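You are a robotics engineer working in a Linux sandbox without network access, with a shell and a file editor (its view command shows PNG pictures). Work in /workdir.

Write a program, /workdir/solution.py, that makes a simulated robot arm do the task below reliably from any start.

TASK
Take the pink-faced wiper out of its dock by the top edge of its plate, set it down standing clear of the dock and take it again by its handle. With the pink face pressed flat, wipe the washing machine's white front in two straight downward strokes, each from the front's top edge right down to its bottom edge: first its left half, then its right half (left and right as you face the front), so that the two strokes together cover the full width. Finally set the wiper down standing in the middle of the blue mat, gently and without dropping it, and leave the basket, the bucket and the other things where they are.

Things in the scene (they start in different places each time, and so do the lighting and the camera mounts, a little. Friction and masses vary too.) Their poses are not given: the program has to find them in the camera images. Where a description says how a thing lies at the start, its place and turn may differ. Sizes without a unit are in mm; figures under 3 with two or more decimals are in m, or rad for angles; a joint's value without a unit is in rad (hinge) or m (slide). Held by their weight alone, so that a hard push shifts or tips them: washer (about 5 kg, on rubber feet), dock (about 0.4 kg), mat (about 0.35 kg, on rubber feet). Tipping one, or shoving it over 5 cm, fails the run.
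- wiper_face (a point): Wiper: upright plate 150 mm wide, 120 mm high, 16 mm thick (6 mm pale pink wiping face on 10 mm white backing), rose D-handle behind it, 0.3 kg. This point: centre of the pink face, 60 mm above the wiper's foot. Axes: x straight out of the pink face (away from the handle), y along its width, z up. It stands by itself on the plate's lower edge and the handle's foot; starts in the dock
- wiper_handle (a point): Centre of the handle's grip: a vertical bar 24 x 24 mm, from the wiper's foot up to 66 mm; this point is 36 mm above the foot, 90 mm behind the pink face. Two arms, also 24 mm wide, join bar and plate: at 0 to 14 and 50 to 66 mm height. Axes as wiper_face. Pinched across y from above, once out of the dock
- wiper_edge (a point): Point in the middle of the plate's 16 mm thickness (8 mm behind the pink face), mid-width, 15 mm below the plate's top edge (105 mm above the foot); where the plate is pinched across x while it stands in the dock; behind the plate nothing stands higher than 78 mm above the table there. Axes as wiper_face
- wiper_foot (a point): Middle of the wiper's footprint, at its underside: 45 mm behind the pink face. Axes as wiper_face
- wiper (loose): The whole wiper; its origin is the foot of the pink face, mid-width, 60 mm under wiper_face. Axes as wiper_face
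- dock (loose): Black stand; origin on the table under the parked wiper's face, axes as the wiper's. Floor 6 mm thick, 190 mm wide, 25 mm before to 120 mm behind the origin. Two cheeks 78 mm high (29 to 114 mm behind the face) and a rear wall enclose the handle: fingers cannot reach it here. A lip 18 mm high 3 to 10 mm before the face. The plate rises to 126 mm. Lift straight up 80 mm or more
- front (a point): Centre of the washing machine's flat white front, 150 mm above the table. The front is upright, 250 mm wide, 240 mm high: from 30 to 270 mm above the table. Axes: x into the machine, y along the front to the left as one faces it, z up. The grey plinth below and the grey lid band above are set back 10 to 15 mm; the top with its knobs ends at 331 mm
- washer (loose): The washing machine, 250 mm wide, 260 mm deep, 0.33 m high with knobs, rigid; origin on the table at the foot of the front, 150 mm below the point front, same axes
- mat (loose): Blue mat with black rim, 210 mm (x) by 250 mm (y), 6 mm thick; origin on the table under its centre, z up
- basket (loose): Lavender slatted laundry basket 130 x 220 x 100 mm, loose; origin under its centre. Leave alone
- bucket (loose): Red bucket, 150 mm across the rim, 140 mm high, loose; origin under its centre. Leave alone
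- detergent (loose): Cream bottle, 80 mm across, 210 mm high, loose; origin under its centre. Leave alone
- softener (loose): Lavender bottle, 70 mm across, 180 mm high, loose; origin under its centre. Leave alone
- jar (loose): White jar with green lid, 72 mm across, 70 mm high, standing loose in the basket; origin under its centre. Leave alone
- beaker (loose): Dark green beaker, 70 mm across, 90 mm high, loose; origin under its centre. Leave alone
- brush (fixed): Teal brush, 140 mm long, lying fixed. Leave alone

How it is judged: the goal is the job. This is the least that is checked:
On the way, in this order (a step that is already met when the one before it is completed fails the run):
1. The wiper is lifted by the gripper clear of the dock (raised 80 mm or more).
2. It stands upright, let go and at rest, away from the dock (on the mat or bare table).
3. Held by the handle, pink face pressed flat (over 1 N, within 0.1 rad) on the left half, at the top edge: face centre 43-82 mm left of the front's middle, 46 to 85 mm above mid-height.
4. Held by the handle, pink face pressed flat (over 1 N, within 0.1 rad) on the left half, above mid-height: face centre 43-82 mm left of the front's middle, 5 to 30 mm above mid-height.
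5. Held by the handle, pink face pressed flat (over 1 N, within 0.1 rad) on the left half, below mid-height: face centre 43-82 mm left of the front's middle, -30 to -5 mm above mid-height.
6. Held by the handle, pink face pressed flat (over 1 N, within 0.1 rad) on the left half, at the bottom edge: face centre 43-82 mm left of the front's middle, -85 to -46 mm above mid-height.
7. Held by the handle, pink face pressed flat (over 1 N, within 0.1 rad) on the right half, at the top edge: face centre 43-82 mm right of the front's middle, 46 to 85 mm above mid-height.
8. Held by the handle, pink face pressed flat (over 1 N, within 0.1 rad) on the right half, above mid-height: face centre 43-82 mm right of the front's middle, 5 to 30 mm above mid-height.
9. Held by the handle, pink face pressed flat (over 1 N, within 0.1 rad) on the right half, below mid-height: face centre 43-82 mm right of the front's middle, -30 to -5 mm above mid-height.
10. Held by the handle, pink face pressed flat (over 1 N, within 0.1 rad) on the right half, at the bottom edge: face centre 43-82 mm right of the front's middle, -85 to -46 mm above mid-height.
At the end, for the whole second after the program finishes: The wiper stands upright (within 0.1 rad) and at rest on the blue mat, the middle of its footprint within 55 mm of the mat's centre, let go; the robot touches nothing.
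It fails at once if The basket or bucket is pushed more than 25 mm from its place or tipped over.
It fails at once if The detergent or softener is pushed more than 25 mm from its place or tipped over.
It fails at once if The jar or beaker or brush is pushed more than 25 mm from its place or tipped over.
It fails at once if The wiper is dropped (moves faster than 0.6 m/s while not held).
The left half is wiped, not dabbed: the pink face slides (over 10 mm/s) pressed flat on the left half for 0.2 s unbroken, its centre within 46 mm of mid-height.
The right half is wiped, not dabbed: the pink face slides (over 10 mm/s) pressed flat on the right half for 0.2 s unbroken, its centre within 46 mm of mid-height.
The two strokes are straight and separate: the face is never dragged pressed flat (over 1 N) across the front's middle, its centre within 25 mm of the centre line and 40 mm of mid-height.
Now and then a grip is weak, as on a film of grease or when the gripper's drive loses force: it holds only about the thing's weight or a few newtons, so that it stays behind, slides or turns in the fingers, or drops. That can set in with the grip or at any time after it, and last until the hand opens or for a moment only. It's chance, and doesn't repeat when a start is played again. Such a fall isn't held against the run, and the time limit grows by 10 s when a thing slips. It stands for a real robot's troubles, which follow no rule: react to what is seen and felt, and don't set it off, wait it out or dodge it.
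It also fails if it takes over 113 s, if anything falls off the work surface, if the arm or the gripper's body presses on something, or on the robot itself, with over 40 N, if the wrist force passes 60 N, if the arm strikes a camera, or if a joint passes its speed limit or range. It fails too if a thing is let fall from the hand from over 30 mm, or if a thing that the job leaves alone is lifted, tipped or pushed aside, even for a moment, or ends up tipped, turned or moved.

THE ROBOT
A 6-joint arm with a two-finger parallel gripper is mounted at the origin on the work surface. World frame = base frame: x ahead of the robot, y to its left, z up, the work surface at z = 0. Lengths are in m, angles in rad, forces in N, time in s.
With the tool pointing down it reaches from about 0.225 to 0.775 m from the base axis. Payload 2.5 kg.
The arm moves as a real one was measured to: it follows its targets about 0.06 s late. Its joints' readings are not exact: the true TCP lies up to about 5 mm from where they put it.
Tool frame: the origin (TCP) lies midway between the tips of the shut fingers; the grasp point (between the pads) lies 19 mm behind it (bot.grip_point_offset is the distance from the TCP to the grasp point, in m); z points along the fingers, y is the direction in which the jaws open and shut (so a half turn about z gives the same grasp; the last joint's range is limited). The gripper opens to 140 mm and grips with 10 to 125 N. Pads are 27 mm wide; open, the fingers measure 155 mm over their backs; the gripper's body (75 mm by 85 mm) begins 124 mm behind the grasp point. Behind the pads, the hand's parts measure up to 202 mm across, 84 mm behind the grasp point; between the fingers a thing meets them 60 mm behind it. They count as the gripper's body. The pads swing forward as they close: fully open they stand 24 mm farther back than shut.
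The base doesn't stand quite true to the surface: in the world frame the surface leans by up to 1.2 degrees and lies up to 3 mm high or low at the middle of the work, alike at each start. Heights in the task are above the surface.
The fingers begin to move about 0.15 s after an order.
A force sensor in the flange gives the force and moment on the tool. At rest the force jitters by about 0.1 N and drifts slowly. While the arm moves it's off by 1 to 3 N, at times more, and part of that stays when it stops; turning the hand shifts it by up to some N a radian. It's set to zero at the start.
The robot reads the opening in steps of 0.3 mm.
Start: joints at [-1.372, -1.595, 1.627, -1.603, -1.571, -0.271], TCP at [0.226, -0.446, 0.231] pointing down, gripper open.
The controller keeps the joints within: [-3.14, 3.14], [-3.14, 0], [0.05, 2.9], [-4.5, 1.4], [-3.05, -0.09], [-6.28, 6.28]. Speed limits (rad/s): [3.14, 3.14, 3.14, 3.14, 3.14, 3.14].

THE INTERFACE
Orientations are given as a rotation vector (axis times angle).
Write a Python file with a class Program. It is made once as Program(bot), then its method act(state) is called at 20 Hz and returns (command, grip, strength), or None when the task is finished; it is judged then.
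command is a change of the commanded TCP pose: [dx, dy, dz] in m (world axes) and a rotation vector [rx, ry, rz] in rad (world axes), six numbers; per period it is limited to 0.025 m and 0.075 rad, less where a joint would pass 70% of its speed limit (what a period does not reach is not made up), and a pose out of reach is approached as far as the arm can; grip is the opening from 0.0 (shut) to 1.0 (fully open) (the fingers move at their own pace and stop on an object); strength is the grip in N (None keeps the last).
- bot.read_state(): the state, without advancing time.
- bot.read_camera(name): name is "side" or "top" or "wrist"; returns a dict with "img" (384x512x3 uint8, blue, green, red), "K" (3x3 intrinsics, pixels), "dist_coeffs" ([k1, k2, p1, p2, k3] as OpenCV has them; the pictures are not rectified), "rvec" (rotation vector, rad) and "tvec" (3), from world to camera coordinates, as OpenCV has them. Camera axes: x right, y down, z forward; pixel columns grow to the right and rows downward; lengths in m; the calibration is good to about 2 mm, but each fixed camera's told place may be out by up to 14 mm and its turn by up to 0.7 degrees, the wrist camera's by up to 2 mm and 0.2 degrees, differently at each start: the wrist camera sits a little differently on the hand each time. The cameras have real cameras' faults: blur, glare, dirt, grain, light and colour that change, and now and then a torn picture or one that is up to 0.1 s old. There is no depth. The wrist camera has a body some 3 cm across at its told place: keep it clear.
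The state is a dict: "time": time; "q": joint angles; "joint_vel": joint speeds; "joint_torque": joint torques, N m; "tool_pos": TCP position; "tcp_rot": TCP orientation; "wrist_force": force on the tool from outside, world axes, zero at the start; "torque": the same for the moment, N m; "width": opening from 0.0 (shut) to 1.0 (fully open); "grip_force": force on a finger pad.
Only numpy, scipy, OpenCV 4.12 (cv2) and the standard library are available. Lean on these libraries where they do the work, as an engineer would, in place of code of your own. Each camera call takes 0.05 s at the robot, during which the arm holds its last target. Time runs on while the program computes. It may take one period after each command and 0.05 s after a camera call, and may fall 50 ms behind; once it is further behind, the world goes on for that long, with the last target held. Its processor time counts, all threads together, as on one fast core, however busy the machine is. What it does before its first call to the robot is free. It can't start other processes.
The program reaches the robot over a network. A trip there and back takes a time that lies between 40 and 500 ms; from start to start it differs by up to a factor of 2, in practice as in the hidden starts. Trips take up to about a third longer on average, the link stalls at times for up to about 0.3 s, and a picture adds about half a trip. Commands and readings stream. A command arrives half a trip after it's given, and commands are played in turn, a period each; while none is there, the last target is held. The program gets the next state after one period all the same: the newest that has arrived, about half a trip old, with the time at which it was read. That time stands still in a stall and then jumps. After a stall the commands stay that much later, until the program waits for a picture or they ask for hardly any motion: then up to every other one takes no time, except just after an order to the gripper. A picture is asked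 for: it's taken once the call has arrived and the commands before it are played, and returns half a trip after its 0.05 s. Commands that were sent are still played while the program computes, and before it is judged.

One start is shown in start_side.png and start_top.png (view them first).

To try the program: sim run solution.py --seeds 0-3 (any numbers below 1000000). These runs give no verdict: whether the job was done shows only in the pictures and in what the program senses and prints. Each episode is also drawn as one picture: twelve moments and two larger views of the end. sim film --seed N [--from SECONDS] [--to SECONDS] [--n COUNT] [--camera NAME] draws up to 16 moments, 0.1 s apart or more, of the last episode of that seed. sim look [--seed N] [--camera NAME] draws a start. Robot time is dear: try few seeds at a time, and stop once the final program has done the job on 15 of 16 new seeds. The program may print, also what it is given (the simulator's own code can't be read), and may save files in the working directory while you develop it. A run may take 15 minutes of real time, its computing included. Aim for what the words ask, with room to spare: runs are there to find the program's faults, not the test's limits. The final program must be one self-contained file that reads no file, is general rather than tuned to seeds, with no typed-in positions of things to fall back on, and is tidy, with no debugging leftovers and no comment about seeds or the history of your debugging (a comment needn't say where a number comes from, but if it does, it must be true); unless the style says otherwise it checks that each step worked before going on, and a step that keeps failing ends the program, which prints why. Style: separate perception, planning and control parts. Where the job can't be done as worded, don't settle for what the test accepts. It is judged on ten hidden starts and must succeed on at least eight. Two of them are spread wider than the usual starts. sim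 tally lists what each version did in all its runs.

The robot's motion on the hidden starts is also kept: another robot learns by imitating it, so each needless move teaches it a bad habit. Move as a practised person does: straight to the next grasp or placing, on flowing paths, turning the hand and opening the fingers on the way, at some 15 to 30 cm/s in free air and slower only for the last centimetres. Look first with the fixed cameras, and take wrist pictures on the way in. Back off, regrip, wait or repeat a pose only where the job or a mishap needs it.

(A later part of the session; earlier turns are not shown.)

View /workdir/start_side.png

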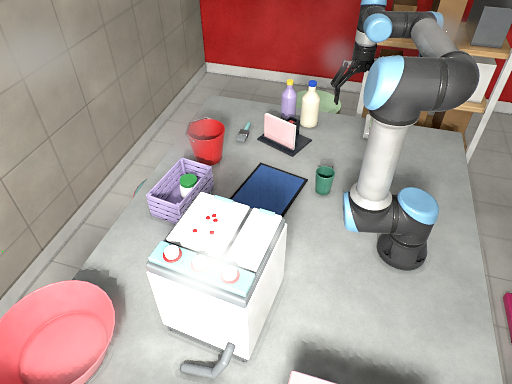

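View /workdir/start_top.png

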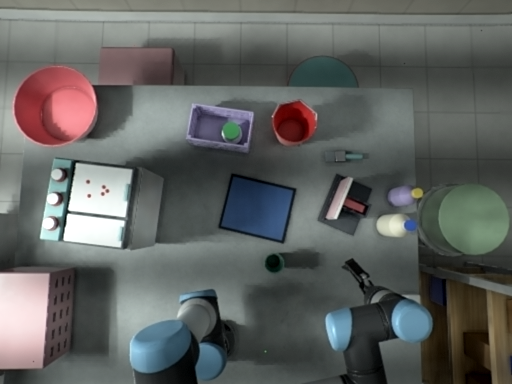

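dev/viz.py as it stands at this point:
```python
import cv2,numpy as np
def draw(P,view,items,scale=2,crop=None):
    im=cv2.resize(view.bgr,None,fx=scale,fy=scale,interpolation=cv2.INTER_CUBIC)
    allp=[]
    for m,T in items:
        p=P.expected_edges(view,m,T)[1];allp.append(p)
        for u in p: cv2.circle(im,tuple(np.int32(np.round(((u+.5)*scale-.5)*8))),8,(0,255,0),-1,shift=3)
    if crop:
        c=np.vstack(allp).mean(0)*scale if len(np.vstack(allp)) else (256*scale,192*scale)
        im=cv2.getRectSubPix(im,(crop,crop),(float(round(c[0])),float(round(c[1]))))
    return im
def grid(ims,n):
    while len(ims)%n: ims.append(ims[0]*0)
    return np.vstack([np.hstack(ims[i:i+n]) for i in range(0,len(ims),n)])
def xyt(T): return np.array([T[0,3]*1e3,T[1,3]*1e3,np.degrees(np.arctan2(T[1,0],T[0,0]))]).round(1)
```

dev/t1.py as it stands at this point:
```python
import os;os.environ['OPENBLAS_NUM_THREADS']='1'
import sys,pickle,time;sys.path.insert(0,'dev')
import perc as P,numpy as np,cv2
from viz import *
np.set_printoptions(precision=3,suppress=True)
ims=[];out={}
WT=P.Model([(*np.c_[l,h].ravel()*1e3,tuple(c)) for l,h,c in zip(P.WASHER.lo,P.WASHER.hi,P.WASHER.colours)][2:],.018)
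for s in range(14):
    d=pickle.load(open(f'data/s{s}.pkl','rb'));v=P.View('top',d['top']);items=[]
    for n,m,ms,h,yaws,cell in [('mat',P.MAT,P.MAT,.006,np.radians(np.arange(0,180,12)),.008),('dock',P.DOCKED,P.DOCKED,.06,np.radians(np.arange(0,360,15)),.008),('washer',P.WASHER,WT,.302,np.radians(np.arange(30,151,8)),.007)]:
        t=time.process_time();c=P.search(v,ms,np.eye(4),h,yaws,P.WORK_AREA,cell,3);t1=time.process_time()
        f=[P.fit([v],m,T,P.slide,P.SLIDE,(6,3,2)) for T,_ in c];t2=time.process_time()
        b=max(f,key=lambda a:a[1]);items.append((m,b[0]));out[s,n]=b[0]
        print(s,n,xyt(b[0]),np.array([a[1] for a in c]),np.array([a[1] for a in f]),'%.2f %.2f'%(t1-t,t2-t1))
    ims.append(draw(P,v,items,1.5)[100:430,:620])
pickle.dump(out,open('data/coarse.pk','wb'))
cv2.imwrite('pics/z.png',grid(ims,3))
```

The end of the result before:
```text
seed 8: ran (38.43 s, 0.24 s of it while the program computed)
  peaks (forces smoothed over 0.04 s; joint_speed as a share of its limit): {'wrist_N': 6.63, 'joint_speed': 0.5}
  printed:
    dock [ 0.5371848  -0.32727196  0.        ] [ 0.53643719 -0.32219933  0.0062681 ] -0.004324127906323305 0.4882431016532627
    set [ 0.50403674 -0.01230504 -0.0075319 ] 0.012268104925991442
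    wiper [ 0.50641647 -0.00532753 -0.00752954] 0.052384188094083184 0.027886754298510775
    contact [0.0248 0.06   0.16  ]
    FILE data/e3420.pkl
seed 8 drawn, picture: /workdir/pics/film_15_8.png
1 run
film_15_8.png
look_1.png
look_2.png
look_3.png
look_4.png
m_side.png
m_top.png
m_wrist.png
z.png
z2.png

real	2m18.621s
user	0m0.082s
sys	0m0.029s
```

View /workdir/pics/film_15_8.png

```bash
cd /workdir; cat > dev/show.py <<'E'
import pickle,sys,cv2,numpy as np
sys.path.insert(0,'dev');from viz import grid
log,shots=pickle.load(open(sys.argv[1],'rb'))[:2]
ims=[]
for t,n,c,st,cmd in shots:
    im=c['img'].copy();cv2.putText(im,f"{t} {st['time']:.1f}",(5,20),0,.6,(0,255,255),2);ims.append(im)
cv2.imwrite('pics/z.png',grid(ims,4))
E
python3 dev/show.py data/e8.pkl
python3 - <<'E'
import pickle,numpy as np
np.set_printoptions(precision=2,suppress=True,linewidth=200)
log,shots=pickle.load(open('data/e8.pkl','rb'))
for i,(t,st,c,g) in enumerate(log):
    if i%3==0: print(i,t,'%.2f'%st['time'],c[:3,3]*1e3,(st['tool_pos']-c[:3,3])*1e3,st['wrist_force'],st['torque'],'%.1f %.1f'%(st['width']*140,st['grip_force']))
E
```

View /workdir/pics/z.png

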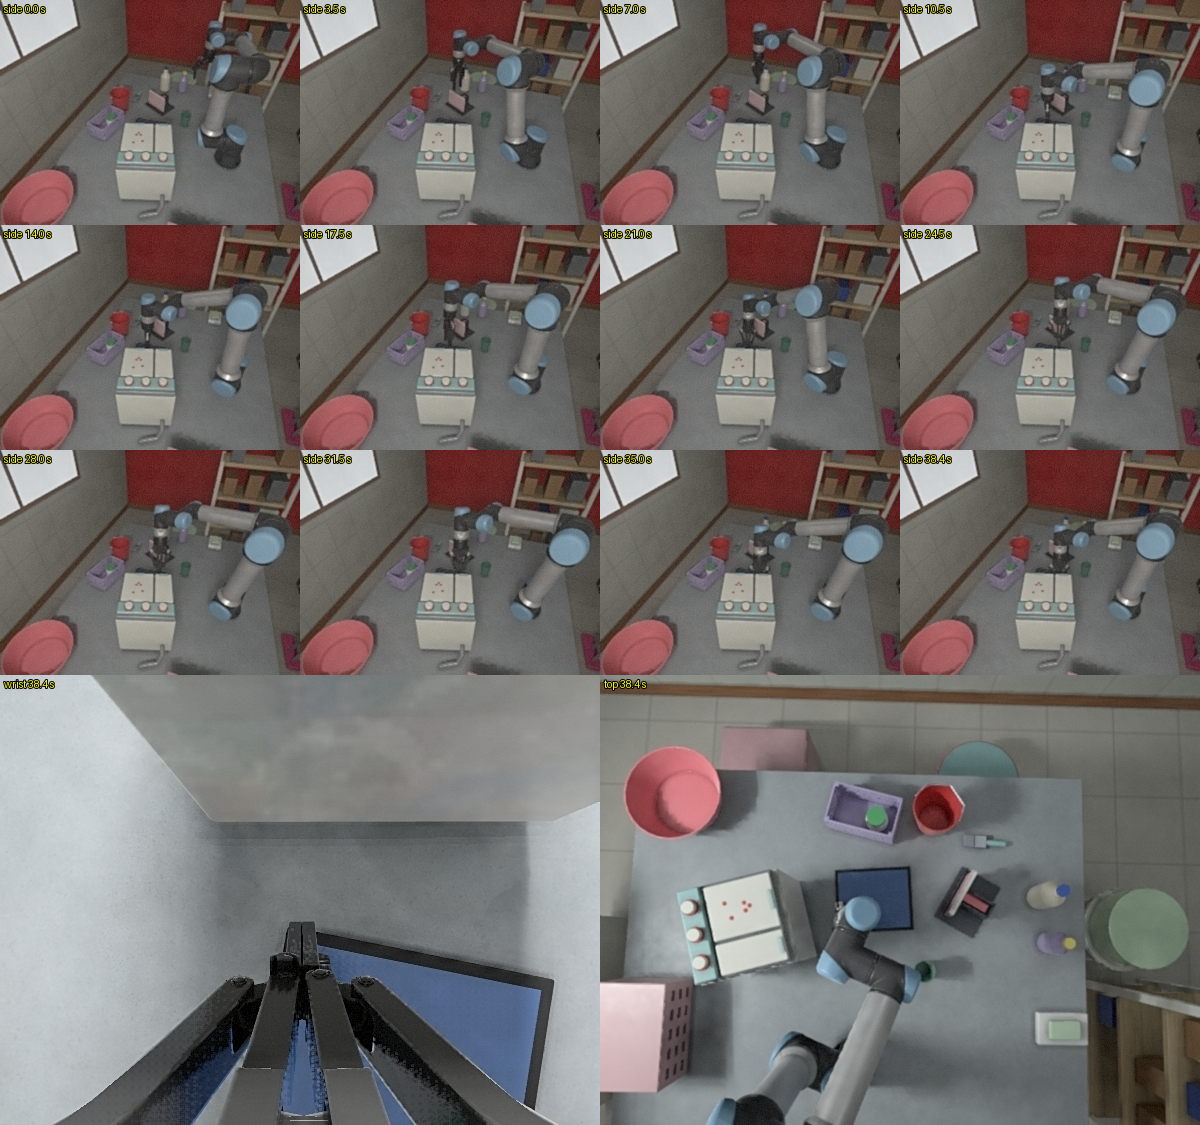

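```text
0 hover 0.00 [ 227.06 -445.59  231.22] [-0.7  -0.25 -0.01] [0. 0. 0.] [-0.01  0.    0.  ] 140.0 0.0
3 hover 0.88 [ 237.36 -441.84  231.38] [-11.    -4.    -0.18] [-0.14 -0.01  0.04] [ 0.    0.01 -0.  ] 140.0 0.0
6 hover 1.05 [ 259.21 -433.91  231.74] [-29.23 -10.64  -0.49] [ 0.35 -0.1   0.33] [-0.05  0.08 -0.01] 137.5 0.0
9 hover 1.19 [ 290.82 -422.42  232.25] [-50.73 -18.46  -0.84] [-0.14  0.81 -0.75] [-0.07  0.21 -0.  ] 103.0 0.0
12 hover 1.34 [ 329.65 -408.31  232.89] [-66.99 -24.42  -1.13] [5.14 1.78 0.21] [ 0.06 -0.32  0.01] 65.5 0.0
15 hover 1.48 [ 372.55 -392.72  233.58] [-85.07 -30.99  -1.38] [ 0.35 -2.24 -0.13] [-0.05  0.09 -0.02] 55.9 0.0
18 hover 1.65 [ 416.04 -376.91  234.29] [-83.44 -30.44  -1.31] [ 0.46 -1.09 -0.58] [-0.02  0.01 -0.01] 55.9 0.0
21 hover 1.78 [ 456.6  -362.18  234.95] [-85.86 -31.32  -1.34] [ 2.61  0.27 -0.82] [-0.    0.   -0.01] 55.9 0.0
24 hover 1.93 [ 490.94 -349.7   235.51] [-76.72 -27.97  -1.2 ] [ 2.05  0.76 -0.86] [-0.01 -0.04 -0.02] 55.9 0.0
27 hover 2.08 [ 516.28 -340.49  235.92] [-63.5  -23.13  -1.01] [ 2.79 -0.71 -0.82] [ 0.04 -0.07 -0.04] 55.9 0.0
30 hover 2.20 [ 530.57 -335.3   236.15] [-48.04 -17.47  -0.79] [ 3.62 -0.53  0.39] [ 0.01 -0.06 -0.04] 55.9 0.0
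33 hover 2.20 [ 533.34 -334.29  236.2 ] [-50.81 -18.48  -0.84] [ 3.62 -0.53  0.39] [ 0.01 -0.06 -0.04] 55.9 0.0
36 hover 3.01 [ 533.25 -333.69  228.28] [ 0.1  -0.58  7.9 ] [ 3.3  -0.71 -0.18] [-0.01 -0.01 -0.04] 55.9 0.0
39 hover 3.17 [ 532.89 -331.3   196.45] [ 0.5  -2.99 38.83] [ 3.42 -0.12  1.11] [-0.02 -0.02 -0.04] 55.9 0.0
42 hover 3.31 [ 532.59 -329.35  170.51] [ 0.88 -4.07 49.96] [ 3.19 -0.41  1.45] [-0.04 -0.03 -0.05] 55.9 0.0
45 hover 3.46 [ 532.57 -329.2   168.47] [ 0.03 -1.26 19.37] [ 2.54  1.01 -2.43] [ 0.04  0.02 -0.06] 55.9 0.0
48 down 3.88 [ 532.57 -329.2   158.22] [-0.   -0.   10.24] [ 3.77  0.11 -0.49] [-0.01 -0.02 -0.06] 55.9 0.0
51 down 4.03 [ 532.57 -329.2   133.47] [ 0.07 -0.08 33.7 ] [2.9  0.3  1.26] [-0.   -0.01 -0.05] 55.9 0.0
54 down 4.14 [ 532.57 -329.2   108.72] [ 0.23 -0.22 50.25] [ 2.89 -0.5   1.23] [-0.02 -0.02 -0.06] 55.9 0.0
57 down 4.33 [ 532.57 -329.2    98.47] [ 0.05 -0.05 28.71] [ 3.61  0.16 -1.94] [-0.01 -0.02 -0.04] 55.9 0.0
60 close 4.49 [ 532.57 -329.2    98.47] [-0.2   0.17  5.4 ] [ 3.13 -1.6  -1.28] [-0.01 -0.   -0.05] 55.9 0.0
63 close 4.62 [ 532.57 -329.2    98.47] [-0.21  0.17 -0.28] [ 2.62  0.01 -0.01] [-0.   -0.01 -0.04] 55.9 0.0
66 close 4.79 [ 532.57 -329.2    98.47] [-0.01  0.01 -0.03] [ 2.67 -0.06  0.29] [-0.   -0.01 -0.05] 33.7 0.0
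69 close 4.92 [ 532.57 -329.2    98.47] [ 0.15 -0.12  0.33] [3.89 0.26 3.37] [-0.12 -0.05 -0.06] 13.7 60.1
72 close 5.07 [ 532.57 -329.2    98.47] [ 0.16 -0.13  0.31] [3.94 0.22 3.43] [-0.07 -0.04 -0.04] 13.7 60.1
75 close 5.21 [ 532.57 -329.2    98.47] [ 0.06 -0.18  0.23] [ 3.65 -0.52  1.98] [-0.28  0.05 -0.03] 15.3 17.4
78 close 5.39 [ 532.57 -329.2    98.47] [ 0.07 -0.15  0.19] [ 3.55 -0.04  2.06] [-0.27  0.07 -0.03] 15.3 16.7
81 close 5.54 [ 532.57 -329.2    98.47] [ 0.08 -0.15  0.19] [ 3.68 -0.58  2.18] [-0.28  0.05 -0.03] 15.3 16.7
84 lift 5.96 [ 532.57 -329.2   113.56] [  0.07  -0.15 -14.9 ] [ 3.87 -0.42  2.27] [-0.27  0.05 -0.03] 15.3 16.7
87 lift 6.11 [ 532.57 -329.2   151.24] [ -0.31   0.19 -49.82] [ 3.25 -1.89 -2.39] [-0.19  0.08 -0.04] 15.3 14.9
90 lift 6.24 [ 532.57 -329.2   192.55] [  0.07  -0.   -71.33] [3.09 0.46 4.44] [ 0.17 -0.18 -0.05] 15.3 9.2
93 lift 6.39 [ 532.57 -329.2   216.72] [ -0.14   0.12 -62.9 ] [ 3.23 -0.17 -0.51] [-0.01 -0.02 -0.04] 0.0 0.0
96 lift 6.54 [ 532.57 -329.2   218.47] [  0.19  -0.18 -23.65] [ 3.   -1.59 -0.04] [-0.   -0.02 -0.03] 0.0 0.0
99 carry 6.97 [ 532.   -322.54  218.47] [ 0.56 -6.65  0.  ] [ 4.27 -0.41 -0.48] [-0.01 -0.01 -0.06] 0.0 0.0
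102 carry 7.14 [ 530.34 -303.15  218.47] [  2.09 -24.94  -0.06] [ 3.7  -1.04 -0.07] [-0.12 -0.02 -0.05] 0.0 0.0
105 carry 7.28 [ 527.74 -272.68  218.47] [  3.88 -46.25  -0.16] [ 3.96 -1.9  -1.47] [-0.13 -0.02 -0.06] 0.0 0.0
108 carry 7.44 [ 524.42 -233.77  218.47] [  5.07 -59.82  -0.13] [ 2.09 -1.41 -0.85] [-0.11 -0.02 -0.06] 0.0 0.0
111 carry 7.58 [ 520.66 -189.76  218.47] [  6.17 -72.2   -0.08] [ 3.9  -0.92  0.85] [-0.09 -0.02 -0.06] 0.0 0.0
114 carry 7.72 [ 516.79 -144.45  218.47] [  7.01 -81.56  -0.03] [3.24 1.13 0.11] [-0.05  0.   -0.05] 0.0 0.0
117 carry 7.89 [ 513.14 -101.74  218.47] [  6.24 -72.2    0.02] [ 5.36  0.03 -0.64] [ 0.01 -0.01 -0.06] 0.0 0.0
120 carry 8.03 [510.03 -65.3  218.47] [  5.74 -66.26   0.04] [ 4.71  1.4  -0.06] [ 0.03 -0.   -0.06] 0.0 0.0
123 carry 8.18 [507.72 -38.27 218.47] [  4.88 -56.36   0.04] [ 3.9  -0.51  0.59] [ 0.04 -0.02 -0.05] 0.0 0.0
126 carry 8.33 [506.42 -22.99 218.47] [  3.04 -35.09   0.06] [8.19 1.29 1.34] [ 0.1  -0.01 -0.06] 0.0 0.0
129 carry 8.47 [506.16 -20.02 216.06] [  1.4  -15.86   2.51] [ 7.41  3.47 -1.05] [ 0.26  0.02 -0.05] 0.0 0.0
132 carry 8.63 [506.16 -20.02 185.41] [ 0.14 -1.75 33.09] [6.92 2.52 0.88] [ 0.13 -0.01 -0.04] 0.0 0.0
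135 carry 8.79 [506.16 -20.02 147.83] [ 0.48 -0.04 63.34] [6.67 1.62 2.93] [-0.   -0.01 -0.05] 0.0 0.0
138 carry 8.91 [506.16 -20.02 138.47] [ 0.41 -0.1  46.52] [8.94 1.43 0.6 ] [-0.   -0.03 -0.06] 0.0 0.0
141 carry 9.38 [506.16 -20.02 135.54] [-0.01  0.01  2.9 ] [6.59 1.4  0.31] [-0.01 -0.02 -0.04] 0.0 0.0
144 carry 9.53 [506.16 -20.02 123.8 ] [ 0.    0.   14.64] [5.94 1.84 0.15] [-0.01 -0.01 -0.06] 0.0 0.0
147 carry 9.68 [506.16 -20.02 114.22] [ 0.16 -0.05 19.02] [6.26 0.87 1.63] [-0.   -0.03 -0.06] 0.0 0.0
150 touch 9.79 [506.16 -20.02 113.47] [ 0.05 -0.02 10.97] [7.33 0.47 1.57] [-0.    0.01 -0.04] 0.0 0.0
153 touch 9.94 [506.16 -20.02 113.47] [-0.12  0.04  1.6 ] [ 7.72  1.51 -0.15] [-0.01 -0.04 -0.06] 0.0 0.0
156 touch 10.12 [506.16 -20.02 113.47] [-0.03  0.01 -0.06] [ 5.7   1.15 -0.01] [-0.   -0.02 -0.05] 0.0 0.0
159 touch 10.24 [506.16 -20.02 112.27] [-0.01  0.01  1.18] [ 6.03  1.14 -0.16] [-0.01 -0.02 -0.05] 0.0 0.0
162 touch 10.41 [506.16 -20.02 111.07] [ 0.02 -0.    2.09] [ 6.    1.26 -0.07] [ 0.01 -0.02 -0.06] 0.0 0.0
165 touch 10.57 [506.16 -20.02 109.87] [0.01 0.   2.33] [5.98 1.26 0.4 ] [-0.02 -0.02 -0.06] 0.0 0.0
168 touch 10.72 [506.16 -20.02 108.67] [-0.01  0.    2.24] [6.54 0.67 0.27] [-0.01 -0.02 -0.06] 0.0 0.0
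171 touch 10.86 [506.16 -20.02 107.47] [-0.01  0.    2.37] [ 6.87  0.5  -0.11] [-0.02 -0.03 -0.05] 0.0 0.0
174 touch 11.02 [506.16 -20.02 106.27] [-0.01  0.01  2.35] [7.24 1.9  0.62] [ 0.01 -0.   -0.06] 0.0 0.0
177 touch 11.02 [506.16 -20.02 105.07] [-0.01  0.01  3.55] [7.24 1.9  0.62] [ 0.01 -0.   -0.06] 0.0 0.0
180 touch 11.32 [506.16 -20.02 103.87] [-0.01  0.01  3.18] [ 6.95  1.98 -0.51] [-0.01 -0.03 -0.06] 0.0 0.0
183 touch 11.47 [506.16 -20.02 102.67] [ 0.   -0.    3.45] [ 6.83  1.59 -0.92] [-0.   -0.03 -0.08] 0.0 0.0
186 touch 11.62 [506.16 -20.02 101.47] [-0.01 -0.    3.44] [ 7.4   1.04 -0.69] [-0.01 -0.04 -0.06] 0.0 0.0
189 touch 11.77 [506.16 -20.02 100.27] [-0.   -0.    3.51] [6.67 1.08 0.23] [-0.01 -0.02 -0.07] 0.0 0.0
192 touch 11.93 [506.16 -20.02  99.07] [-0.01  0.    3.44] [6.67 0.74 0.21] [ 0.   -0.   -0.05] 0.0 0.0
195 touch 12.08 [506.16 -20.02  97.87] [-0.01  0.    3.37] [ 6.7   0.83 -0.48] [-0.02 -0.03 -0.04] 0.0 0.0
198 touch 12.24 [506.16 -20.02  96.67] [-0.   -0.    3.31] [6.62 0.8  0.14] [-0.01 -0.03 -0.07] 0.0 0.0
201 touch 12.38 [506.16 -20.02  95.47] [-0.01  0.01  3.37] [7.46 0.47 0.71] [-0.01 -0.   -0.06] 0.0 0.0
204 touch 12.53 [506.16 -20.02  94.27] [-0.01  0.01  3.45] [6.86 0.58 0.24] [-0.01 -0.01 -0.05] 0.0 0.0
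207 touch 12.68 [506.16 -20.02  93.07] [-0.   -0.    3.38] [ 6.69  1.   -0.15] [-0.01 -0.01 -0.06] 0.0 0.0
210 touch 12.84 [506.16 -20.02  91.87] [-0.    0.    3.31] [7.17 0.99 0.11] [-0.   -0.02 -0.06] 0.0 0.0
213 touch 12.97 [506.16 -20.02  90.67] [-0.01  0.    3.51] [ 7.46  1.27 -0.39] [-0.   -0.01 -0.07] 0.0 0.0
216 touch 13.13 [506.16 -20.02  89.47] [-0.01  0.    3.37] [ 7.02  1.43 -0.94] [-0.01 -0.03 -0.07] 0.0 0.0
219 touch 13.28 [506.16 -20.02  88.27] [-0.   -0.    3.44] [ 7.3   1.25 -1.01] [-0.01 -0.03 -0.06] 0.0 0.0
222 touch 13.39 [506.16 -20.02  87.07] [-0.02  0.01  3.69] [ 6.78  0.75 -0.37] [-0.   -0.03 -0.05] 0.0 0.0
225 touch 13.57 [506.16 -20.02  85.87] [-0.01 -0.    3.44] [6.96 1.2  0.48] [ 0.01 -0.02 -0.06] 0.0 0.0
228 touch 13.72 [506.16 -20.02  84.67] [-0.01  0.01  3.43] [ 6.15  1.71 -0.36] [-0.02 -0.03 -0.06] 0.0 0.0
231 touch 13.88 [506.16 -20.02  83.47] [-0.    0.01  3.45] [ 6.96  1.74 -0.22] [-0.01 -0.04 -0.07] 0.0 0.0
234 touch 14.03 [506.16 -20.02  82.27] [-0.01  0.    3.37] [ 6.74  1.94 -0.17] [-0.01 -0.02 -0.08] 0.0 0.0
237 touch 14.14 [506.16 -20.02  81.07] [-0.    0.01  3.7 ] [ 6.64  1.38 -0.51] [-0.01 -0.02 -0.07] 0.0 0.0
240 touch 14.32 [506.16 -20.02  79.87] [-0.01  0.    3.45] [7.44 1.53 0.14] [-0.01 -0.02 -0.07] 0.0 0.0
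243 touch 14.49 [506.16 -20.02  78.67] [-0.01  0.    3.31] [7.58 1.49 0.04] [-0.01 -0.01 -0.06] 0.0 0.0
246 touch 14.63 [506.16 -20.02  78.67] [-0.01  0.    2.18] [ 7.64  1.56 -0.54] [-0.   -0.02 -0.07] 0.0 0.0
249 touch 14.75 [506.16 -20.02  78.67] [-0.01  0.    1.24] [ 7.44  0.92 -0.71] [-0.01 -0.02 -0.05] 0.0 0.0
252 touch 14.93 [506.16 -20.02  78.67] [-0.05  0.01 -0.02] [ 6.78  1.27 -0.95] [-0.   -0.03 -0.06] 0.0 0.0
255 open 15.08 [506.16 -20.02  78.67] [-0.01  0.   -0.01] [ 6.9   0.81 -0.46] [-0.01 -0.02 -0.06] 0.0 0.0
258 open 15.22 [506.16 -20.02  78.67] [-0.01  0.01 -0.01] [ 6.7   1.45 -0.64] [-0.01 -0.03 -0.05] 0.0 0.0
261 open 15.39 [506.16 -20.02  78.67] [-0.01  0.01 -0.01] [ 6.7   1.03 -0.74] [-0.02 -0.03 -0.06] 6.0 0.0
264 open 15.54 [506.16 -20.02  78.67] [-0.01  0.   -0.01] [ 6.99  1.15 -0.6 ] [-0.01 -0.03 -0.07] 43.3 0.0
267 open 15.66 [506.16 -20.02  78.67] [-0.01  0.   -0.01] [ 6.67  1.25 -0.49] [-0.01 -0.03 -0.05] 60.3 0.0
270 regrip 15.84 [506.16 -20.02  80.48] [-0.01  0.01 -1.82] [ 6.65  1.23 -0.75] [-0.01 -0.02 -0.07] 60.3 0.0
273 regrip 15.97 [506.16 -20.02 103.46] [ -0.     0.01 -24.79] [ 6.63  1.27 -0.61] [-0.01 -0.03 -0.05] 60.3 0.0
276 regrip 16.14 [506.16 -20.02 131.65] [ -0.41   0.11 -48.41] [ 5.93  1.56 -2.7 ] [ 0.   -0.02 -0.04] 60.3 0.0
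279 regrip 16.29 [506.16 -20.02 138.67] [ -0.13   0.04 -29.83] [ 5.32  1.44 -0.85] [-0.01 -0.01 -0.06] 60.3 0.0
282 regrip 16.71 [506.36 -20.75 138.58] [-0.2   0.73  0.12] [ 7.58  1.86 -0.2 ] [-0.01 -0.04 -0.07] 60.3 0.0
285 regrip 16.88 [507.41 -24.55 138.1 ] [-1.23  4.42  0.55] [ 7.41  1.68 -0.54] [-0.01 -0.01 -0.06] 60.3 0.0
288 regrip 17.01 [509.29 -31.36 137.25] [-2.67  9.83  1.22] [7.03 1.35 0.08] [ 0.04 -0.03 -0.05] 60.3 0.0
291 regrip 17.15 [511.88 -40.77 136.08] [-4.07 14.9   1.86] [ 6.92  2.82 -0.16] [ 0.01  0.   -0.06] 60.3 0.0
294 regrip 17.27 [515.03 -52.2  134.65] [-5.56 20.3   2.53] [7.21 2.73 0.21] [-0.04 -0.   -0.06] 60.3 0.0
297 regrip 17.48 [518.54 -64.95 133.06] [-5.58 20.18  2.52] [ 7.86  1.23 -0.74] [-0.07  0.05 -0.06] 60.3 0.0
300 regrip 17.60 [522.21 -78.25 131.4 ] [-6.58 23.89  2.98] [ 6.28  2.99 -0.46] [-0.18  0.04 -0.04] 60.3 0.0
303 regrip 17.77 [525.8  -91.27 129.78] [-6.27 22.51  2.78] [ 8.96  2.28 -0.04] [-0.66 -0.07 -0.03] 60.3 0.0
306 regrip 17.91 [ 529.09 -103.23  128.29] [-8.28 30.11  3.79] [ 6.18  5.11 -0.45] [-0.16  0.04  0.  ] 60.3 0.0
309 regrip 18.07 [ 531.89 -113.38  127.02] [-7.05 25.51  3.22] [9.01 5.45 0.42] [-0.38 -0.02  0.03] 60.3 0.0
312 regrip 18.18 [ 534.02 -121.11  126.05] [-6.88 24.83  3.11] [8.71 7.11 1.58] [-0.42 -0.05  0.01] 60.3 0.0
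315 regrip 18.36 [ 535.35 -125.95  125.45] [-4.47 16.09  1.98] [7.22 7.63 1.09] [-0.5  -0.11  0.03] 60.3 0.0
318 regrip 18.52 [ 535.8  -127.6   125.25] [-2.31  8.22  0.97] [6.1  6.96 0.78] [-0.53 -0.14  0.04] 60.3 0.0
321 regrip 18.67 [ 535.75 -127.39  124.54] [-0.73  2.64  1.  ] [ 8.25  7.69 -0.7 ] [-0.53 -0.2   0.06] 60.3 0.0
324 regrip 19.12 [ 534.91 -124.37  114.29] [ 0.88 -3.23 10.95] [6.5  8.2  0.64] [-0.52 -0.19  0.04] 60.3 0.0
327 regrip 19.27 [ 533.26 -118.36   93.92] [ 2.39 -8.25 27.74] [7.35 7.81 1.14] [-0.53 -0.23  0.06] 60.3 0.0
330 regrip 19.41 [ 531.14 -110.68   67.87] [  3.71 -13.04  43.95] [7.43 8.09 3.77] [-0.52 -0.19  0.05] 60.3 0.0
333 regrip 19.57 [ 529.03 -103.01   41.82] [  4.   -14.13  47.63] [ 7.46  8.08 -0.58] [-0.52 -0.2   0.06] 60.3 0.0
336 regrip 19.73 [527.37 -97.    21.45] [  3.3  -11.84  40.09] [7.05 9.33 1.7 ] [-0.52 -0.19  0.06] 60.3 0.0
339 regrip 19.88 [526.54 -93.98  11.2 ] [ 1.98 -7.39 25.15] [6.65 8.43 0.84] [-0.53 -0.2   0.05] 60.3 0.0
342 close2 20.02 [526.48 -93.77  10.49] [ 0.53 -2.39  8.38] [ 8.08  7.99 -0.34] [-0.52 -0.19  0.07] 60.3 0.0
345 close2 20.18 [526.48 -93.77  10.49] [-0.16  0.05  0.14] [6.89 7.65 0.11] [-0.53 -0.19  0.05] 60.3 0.0
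348 close2 20.32 [526.48 -93.77  10.49] [-0.03  0.03 -0.05] [7.45 7.07 0.8 ] [-0.53 -0.2   0.07] 52.3 0.0
351 close2 20.47 [526.48 -93.77  10.49] [-0.01  0.   -0.01] [7.15 7.28 0.43] [-0.52 -0.19  0.07] 17.0 0.0
354 close2 20.52 [526.48 -93.77  10.49] [-0.01  0.   -0.01] [7.16 7.05 0.82] [-0.53 -0.2   0.08] 2.5 0.0
357 close2 20.75 [526.48 -93.77  10.49] [-0.01  0.01 -0.01] [7.42 7.23 0.69] [-0.52 -0.19  0.07] 0.0 0.0
360 close2 20.91 [526.48 -93.77  10.49] [-0.01  0.   -0.01] [7.44 7.15 0.68] [-0.54 -0.2   0.07] 0.0 0.0
363 close2 21.07 [526.48 -93.77  10.49] [-0.  0. -0.] [6.85 7.43 0.74] [-0.53 -0.19  0.06] 0.0 0.0
366 lift2 21.46 [526.48 -93.77  16.93] [ 0.   -0.01 -6.44] [7.17 7.09 0.69] [-0.53 -0.18  0.07] 0.0 0.0
369 lift2 21.61 [526.48 -93.77  47.29] [ -0.12   0.07 -36.48] [ 6.53  6.97 -0.38] [-0.56 -0.19  0.05] 0.0 0.0
372 lift2 21.77 [526.48 -93.77  89.95] [ -0.31   0.17 -64.23] [ 7.85  6.95 -1.85] [-0.6  -0.2   0.08] 0.0 0.0
375 lift2 21.93 [526.48 -93.77 126.31] [ -0.15   0.08 -64.83] [ 6.85  7.63 -0.55] [-0.54 -0.2   0.06] 0.0 0.0
378 lift2 22.06 [526.48 -93.77 140.49] [  0.12  -0.06 -42.77] [ 8.06  7.46 -0.73] [-0.51 -0.16  0.07] 0.0 0.0
381 lift2 22.23 [525.53 -92.73 140.85] [ 1.3  -1.23 -7.89] [5.61 7.41 1.78] [-0.46 -0.17  0.04] 0.0 0.0
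384 lift2 22.62 [511.86 -77.95 145.99] [ 14.62 -15.83  -5.5 ] [ 7.5   8.4  -0.04] [-0.49 -0.2   0.07] 0.0 0.0
387 lift2 22.77 [486.3  -50.28 155.59] [ 36.39 -39.54 -13.92] [7.76 5.15 0.05] [-0.7  -0.33  0.03] 0.0 0.0
390 lift2 22.93 [457.45 -19.06 166.44] [ 46.26 -50.17 -17.6 ] [8.03 7.49 0.96] [-0.61 -0.26  0.05] 0.0 0.0
393 lift2 23.07 [435.04   5.19 174.86] [ 42.73 -46.23 -16.09] [6.92 7.49 1.28] [-0.54 -0.2   0.09] 0.0 0.0
396 lift2 23.23 [426.63  14.3  178.02] [ 23.43 -25.27  -8.68] [6.27 7.68 0.88] [-0.43 -0.11  0.09] 0.0 0.0
399 lift2 23.37 [426.47  14.88 178.02] [ 5.49 -6.23 -1.8 ] [6.05 8.22 0.8 ] [-0.33 -0.03  0.08] 0.0 0.0
402 lift2 24.30 [424.44  22.26 178.02] [ 2.18 -7.96 -0.01] [7.04 6.98 0.61] [-0.51 -0.19  0.06] 0.0 0.0
405 lift2 24.46 [421.94  31.32 178.02] [  4.28 -15.48  -0.03] [8.49 6.21 0.87] [-0.63 -0.21  0.08] 0.0 0.0
408 press 24.63 [421.32  33.58 178.02] [ 2.48 -8.99 -0.03] [ 6.91  8.27 -0.03] [-0.53 -0.19  0.05] 0.0 0.0
411 press 24.79 [421.32  33.58 178.02] [ 0.24 -0.92  0.02] [6.24 7.7  0.39] [-0.45 -0.17  0.08] 0.0 0.0
414 press 24.95 [421.32  33.58 178.02] [-0.02  0.05  0.01] [7.37 7.52 0.87] [-0.52 -0.2   0.07] 0.0 0.0
417 press 25.10 [421.11  34.35 178.02] [ 0.21 -0.77 -0.01] [7.94 7.73 0.66] [-0.52 -0.2   0.08] 0.0 0.0
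420 press 25.24 [420.79  35.5  178.02] [ 0.53 -1.91 -0.01] [7.85 7.45 0.77] [-0.53 -0.21  0.07] 0.0 0.0
423 press 25.39 [420.47  36.66 178.02] [ 0.57 -2.12 -0.01] [7.63 7.17 0.5 ] [-0.52 -0.2   0.07] 0.0 0.0
426 press 25.52 [420.15  37.82 178.02] [ 0.63 -2.3  -0.01] [7.22 8.42 0.35] [-0.52 -0.2   0.07] 0.0 0.0
429 press 25.70 [419.83  38.98 178.02] [ 0.57 -2.1  -0.01] [7.35 7.47 0.91] [-0.53 -0.2   0.07] 0.0 0.0
432 press 25.83 [419.51  40.13 178.02] [ 0.61 -2.23 -0.01] [6.83 7.21 0.33] [-0.51 -0.2   0.07] 0.0 0.0
435 press 25.98 [419.19  41.29 178.02] [ 0.62 -2.29 -0.01] [7.13 7.35 1.07] [-0.52 -0.2   0.06] 0.0 0.0
438 press 26.06 [418.87  42.45 178.02] [ 0.77 -2.8  -0.01] [6.84 7.14 1.39] [-0.53 -0.19  0.05] 0.0 0.0
441 press 26.29 [418.55  43.6  178.02] [ 0.64 -2.33 -0.  ] [7.19 7.74 0.5 ] [-0.5  -0.2   0.07] 0.0 0.0
444 press 26.44 [418.24  44.76 178.02] [ 0.78 -2.88 -0.01] [7.68 7.65 0.95] [-0.53 -0.2   0.07] 0.0 0.0
447 press 26.58 [417.92  45.92 178.02] [ 0.8  -2.94 -0.01] [7.31 7.91 0.08] [-0.53 -0.21  0.07] 0.0 0.0
450 press 26.74 [417.6   47.07 178.02] [ 0.78 -2.88 -0.01] [6.79 8.   0.2 ] [-0.52 -0.2   0.05] 0.0 0.0
453 press 26.88 [417.28  48.23 178.02] [ 0.81 -2.94 -0.01] [6.64 8.18 1.1 ] [-0.52 -0.18  0.05] 0.0 0.0
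456 press 27.02 [416.96  49.39 178.02] [ 0.84 -3.07 -0.  ] [6.9  7.76 0.7 ] [-0.52 -0.19  0.05] 0.0 0.0
459 press 27.19 [416.64  50.54 178.02] [ 0.79 -2.88 -0.01] [6.94 7.84 0.53] [-0.52 -0.18  0.06] 0.0 0.0
462 press 27.35 [416.32  51.7  178.02] [ 0.76 -2.81 -0.01] [7.58 8.22 0.67] [-0.53 -0.2   0.07] 0.0 0.0
465 press 27.48 [416.    52.86 178.02] [ 0.82 -3.   -0.01] [7.43 7.95 0.67] [-0.52 -0.2   0.08] 0.0 0.0
468 press 27.65 [415.69  54.01 178.02] [ 0.76 -2.81 -0.01] [7.06 7.71 0.75] [-0.52 -0.19  0.08] 0.0 0.0
471 press 27.79 [415.37  55.17 178.02] [ 0.79 -2.87 -0.  ] [7.48 8.14 0.78] [-0.52 -0.19  0.08] 0.0 0.0
474 press 27.94 [415.05  56.33 178.02] [ 0.79 -2.87 -0.01] [7.03 7.54 0.98] [-0.53 -0.19  0.07] 0.0 0.0
477 press 28.06 [414.73  57.49 178.02] [ 0.85 -3.13 -0.01] [7.09 7.73 0.53] [-0.52 -0.19  0.06] 0.0 0.0
480 press 28.25 [414.41  58.64 178.02] [ 0.77 -2.81 -0.01] [6.54 7.65 0.49] [-0.52 -0.19  0.06] 0.0 0.0
483 press 28.35 [414.09  59.8  178.02] [ 0.87 -3.19 -0.01] [6.84 7.63 0.74] [-0.52 -0.18  0.05] 0.0 0.0
486 press 28.55 [413.77  60.96 178.02] [ 0.76 -2.81 -0.01] [6.93 7.58 0.46] [-0.52 -0.2   0.06] 0.0 0.0
489 press 28.70 [413.45  62.11 178.02] [ 0.76 -2.8  -0.02] [6.79 7.56 0.54] [-0.53 -0.2   0.06] 0.0 0.0
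492 press 28.83 [413.14  63.27 178.02] [ 0.8  -2.93 -0.01] [6.64 7.62 0.86] [-0.53 -0.2   0.06] 0.0 0.0
495 press 28.98 [412.82  64.43 178.02] [ 0.82 -3.   -0.01] [6.92 7.58 0.87] [-0.51 -0.19  0.05] 0.0 0.0
498 press 29.14 [412.5   65.58 178.02] [ 0.78 -2.87 -0.01] [7.01 7.17 0.69] [-0.52 -0.2   0.06] 0.0 0.0
501 press 29.29 [412.18  66.74 178.02] [ 0.79 -2.87 -0.01] [6.76 7.64 0.15] [-0.53 -0.21  0.05] 0.0 0.0
504 press 29.43 [411.86  67.9  178.02] [ 0.8  -2.94 -0.  ] [7.11 7.65 0.04] [-0.5  -0.2   0.06] 0.0 0.0
507 press 29.59 [411.54  69.05 178.02] [ 0.79 -2.87 -0.01] [7.01 7.37 0.27] [-0.52 -0.19  0.07] 0.0 0.0
510 press 29.73 [411.22  70.21 178.02] [ 0.8  -2.93 -0.01] [7.05 7.59 0.74] [-0.52 -0.2   0.06] 0.0 0.0
513 press 29.85 [410.9   71.37 178.02] [ 0.87 -3.19 -0.01] [6.72 6.74 0.62] [-0.51 -0.2   0.06] 0.0 0.0
516 press 30.02 [410.59  72.53 178.02] [ 0.82 -3.   -0.01] [6.6  6.65 0.87] [-0.52 -0.19  0.07] 0.0 0.0
519 press 30.18 [410.27  73.68 178.02] [ 0.8  -2.94 -0.01] [7.2  7.45 1.18] [-0.53 -0.19  0.07] 0.0 0.0
522 press 30.32 [409.95  74.84 178.02] [ 0.83 -3.   -0.  ] [6.8  7.27 1.17] [-0.52 -0.2   0.07] 0.0 0.0
525 press 30.49 [409.63  76.   178.02] [ 0.78 -2.87 -0.01] [7.54 7.78 0.49] [-0.51 -0.2   0.08] 0.0 0.0
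528 press 30.63 [409.42  76.77 178.02] [ 0.7  -2.55 -0.01] [7.58 7.61 0.27] [-0.52 -0.19  0.07] 0.0 0.0
531 press 30.79 [409.42  76.77 178.02] [ 0.35 -1.32 -0.01] [7.59 7.3  0.3 ] [-0.52 -0.19  0.08] 0.0 0.0
534 press 30.94 [409.42  76.77 178.02] [ 0.04 -0.18 -0.01] [7.41 7.65 0.35] [-0.5  -0.19  0.08] 0.0 0.0
537 press 31.10 [409.42  76.77 178.02] [-0.01  0.02 -0.01] [ 7.43  7.47 -0.19] [-0.51 -0.21  0.06] 0.0 0.0
540 wipe 31.52 [409.42  76.77 178.02] [-0.01  0.   -0.01] [ 7.45  7.35 -0.4 ] [-0.52 -0.21  0.07] 0.0 0.0
543 wipe 31.67 [409.42  76.77 178.02] [-0.01  0.01 -0.01] [ 7.37  7.45 -0.31] [-0.52 -0.2   0.08] 0.0 0.0
546 wipe 31.82 [409.34  77.06 173.52] [ 0.07 -0.28  4.49] [ 7.47  7.33 -0.02] [-0.51 -0.2   0.07] 0.0 0.0
549 wipe 31.98 [409.26  77.35 169.02] [ 0.24 -0.54  7.94] [7.71 8.24 0.07] [-0.5  -0.2   0.08] 0.0 0.0
552 wipe 32.11 [409.18  77.63 164.52] [ 0.15 -0.55  8.44] [ 6.23  7.62 -0.49] [-0.52 -0.2   0.06] 0.0 0.0
555 wipe 32.25 [409.1   77.92 160.02] [ 0.15 -0.56  8.68] [7.59 8.08 1.09] [-0.53 -0.2   0.06] 0.0 0.0
558 wipe 32.42 [409.02  78.21 155.52] [ 0.15 -0.54  8.42] [6.5  6.88 0.3 ] [-0.52 -0.2   0.05] 0.0 0.0
561 wipe 32.57 [408.94  78.5  151.02] [ 0.15 -0.53  8.43] [6.72 8.04 0.03] [-0.53 -0.2   0.06] 0.0 0.0
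564 wipe 32.73 [408.86  78.79 146.52] [ 0.14 -0.52  8.18] [7.04 6.54 1.76] [-0.52 -0.19  0.06] 0.0 0.0
567 wipe 32.88 [408.78  79.08 142.02] [ 0.14 -0.52  8.18] [6.97 6.44 0.24] [-0.52 -0.2   0.06] 0.0 0.0
570 wipe 33.02 [408.7   79.37 137.52] [ 0.14 -0.54  8.42] [7.22 8.02 0.88] [-0.51 -0.2   0.06] 0.0 0.0
573 wipe 33.17 [408.62  79.66 133.02] [ 0.14 -0.54  8.43] [7.67 7.68 0.67] [-0.53 -0.2   0.06] 0.0 0.0
576 wipe 33.31 [408.54  79.95 128.52] [ 0.15 -0.56  8.68] [7.2  7.69 1.05] [-0.52 -0.19  0.07] 0.0 0.0
579 wipe 33.47 [408.46  80.24 124.02] [ 0.15 -0.54  8.43] [7.47 8.02 0.47] [-0.51 -0.2   0.06] 0.0 0.0
582 wipe 33.62 [408.38  80.53 119.52] [ 0.14 -0.53  8.18] [7.57 7.32 1.12] [-0.53 -0.21  0.06] 0.0 0.0
585 wipe 33.77 [408.3   80.82 115.02] [ 0.15 -0.53  8.18] [6.98 6.89 1.32] [-0.54 -0.2   0.06] 0.0 0.0
588 wipe 33.92 [408.22  81.11 110.52] [ 0.14 -0.52  8.18] [7.54 7.08 0.93] [-0.54 -0.19  0.07] 0.0 0.0
591 wipe 34.06 [408.14  81.39 106.02] [ 0.15 -0.55  8.68] [6.83 7.1  0.5 ] [-0.51 -0.2   0.05] 0.0 0.0
594 wipe 34.20 [408.06  81.68 101.52] [ 0.16 -0.57  8.93] [6.7  7.44 0.47] [-0.5  -0.19  0.05] 0.0 0.0
597 wipe 34.38 [407.98  81.97  97.02] [ 0.14 -0.52  8.18] [6.81 7.52 0.46] [-0.53 -0.2   0.05] 0.0 0.0
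600 wipe 34.52 [407.9   82.26  92.52] [ 0.14 -0.54  8.43] [7.3  8.29 1.37] [-0.54 -0.19  0.06] 0.0 0.0
603 wipe 34.66 [407.82  82.55  88.02] [ 0.15 -0.55  8.67] [ 7.76  7.71 -0.18] [-0.51 -0.21  0.06] 0.0 0.0
606 wipe 34.80 [407.74  82.84  83.52] [ 0.15 -0.57  8.92] [6.56 7.79 1.15] [-0.53 -0.19  0.07] 0.0 0.0
609 wipe 34.98 [407.66  83.13  79.02] [ 0.14 -0.52  8.17] [7.59 7.85 0.96] [-0.54 -0.21  0.07] 0.0 0.0
612 wipe 35.12 [407.58  83.42  74.52] [ 0.14 -0.52  8.18] [ 7.57  8.17 -0.11] [-0.53 -0.2   0.06] 0.0 0.0
615 wipe 35.27 [407.56  83.52  73.02] [ 0.09 -0.33  5.18] [6.96 7.43 1.26] [-0.53 -0.2   0.07] 0.0 0.0
618 wipe 35.40 [407.56  83.52  73.02] [ 0.01 -0.08  1.42] [6.76 7.66 1.56] [-0.53 -0.2   0.05] 0.0 0.0
621 wipe 35.53 [407.56  83.52  73.02] [-0.07  0.03 -0.07] [7.03 8.03 1.53] [-0.53 -0.18  0.06] 0.0 0.0
624 off 35.98 [409.55  76.28  73.02] [-2.01  7.24 -0.01] [6.78 7.7  1.27] [-0.53 -0.19  0.06] 0.0 0.0
627 off 36.15 [413.53  61.82  73.02] [-5.73 20.58 -0.01] [ 6.57  8.53 -0.  ] [-0.39 -0.17  0.05] 0.0 0.0
630 off 36.27 [415.53  54.59  73.02] [-5.73 20.69 -0.01] [6.74 7.62 2.02] [-0.46 -0.18  0.05] 0.0 0.0
633 off 36.45 [415.53  54.59  73.02] [-1.09  4.05 -0.  ] [6.43 7.12 0.72] [-0.61 -0.22  0.05] 0.0 0.0
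636 off 36.60 [415.53  54.59  73.02] [ 0.05 -0.09 -0.03] [6.76 7.89 0.39] [-0.55 -0.2   0.06] 0.0 0.0
639 off 36.76 [415.53  54.59  73.02] [-0.   -0.   -0.01] [6.84 7.9  0.44] [-0.51 -0.21  0.06] 0.0 0.0
```

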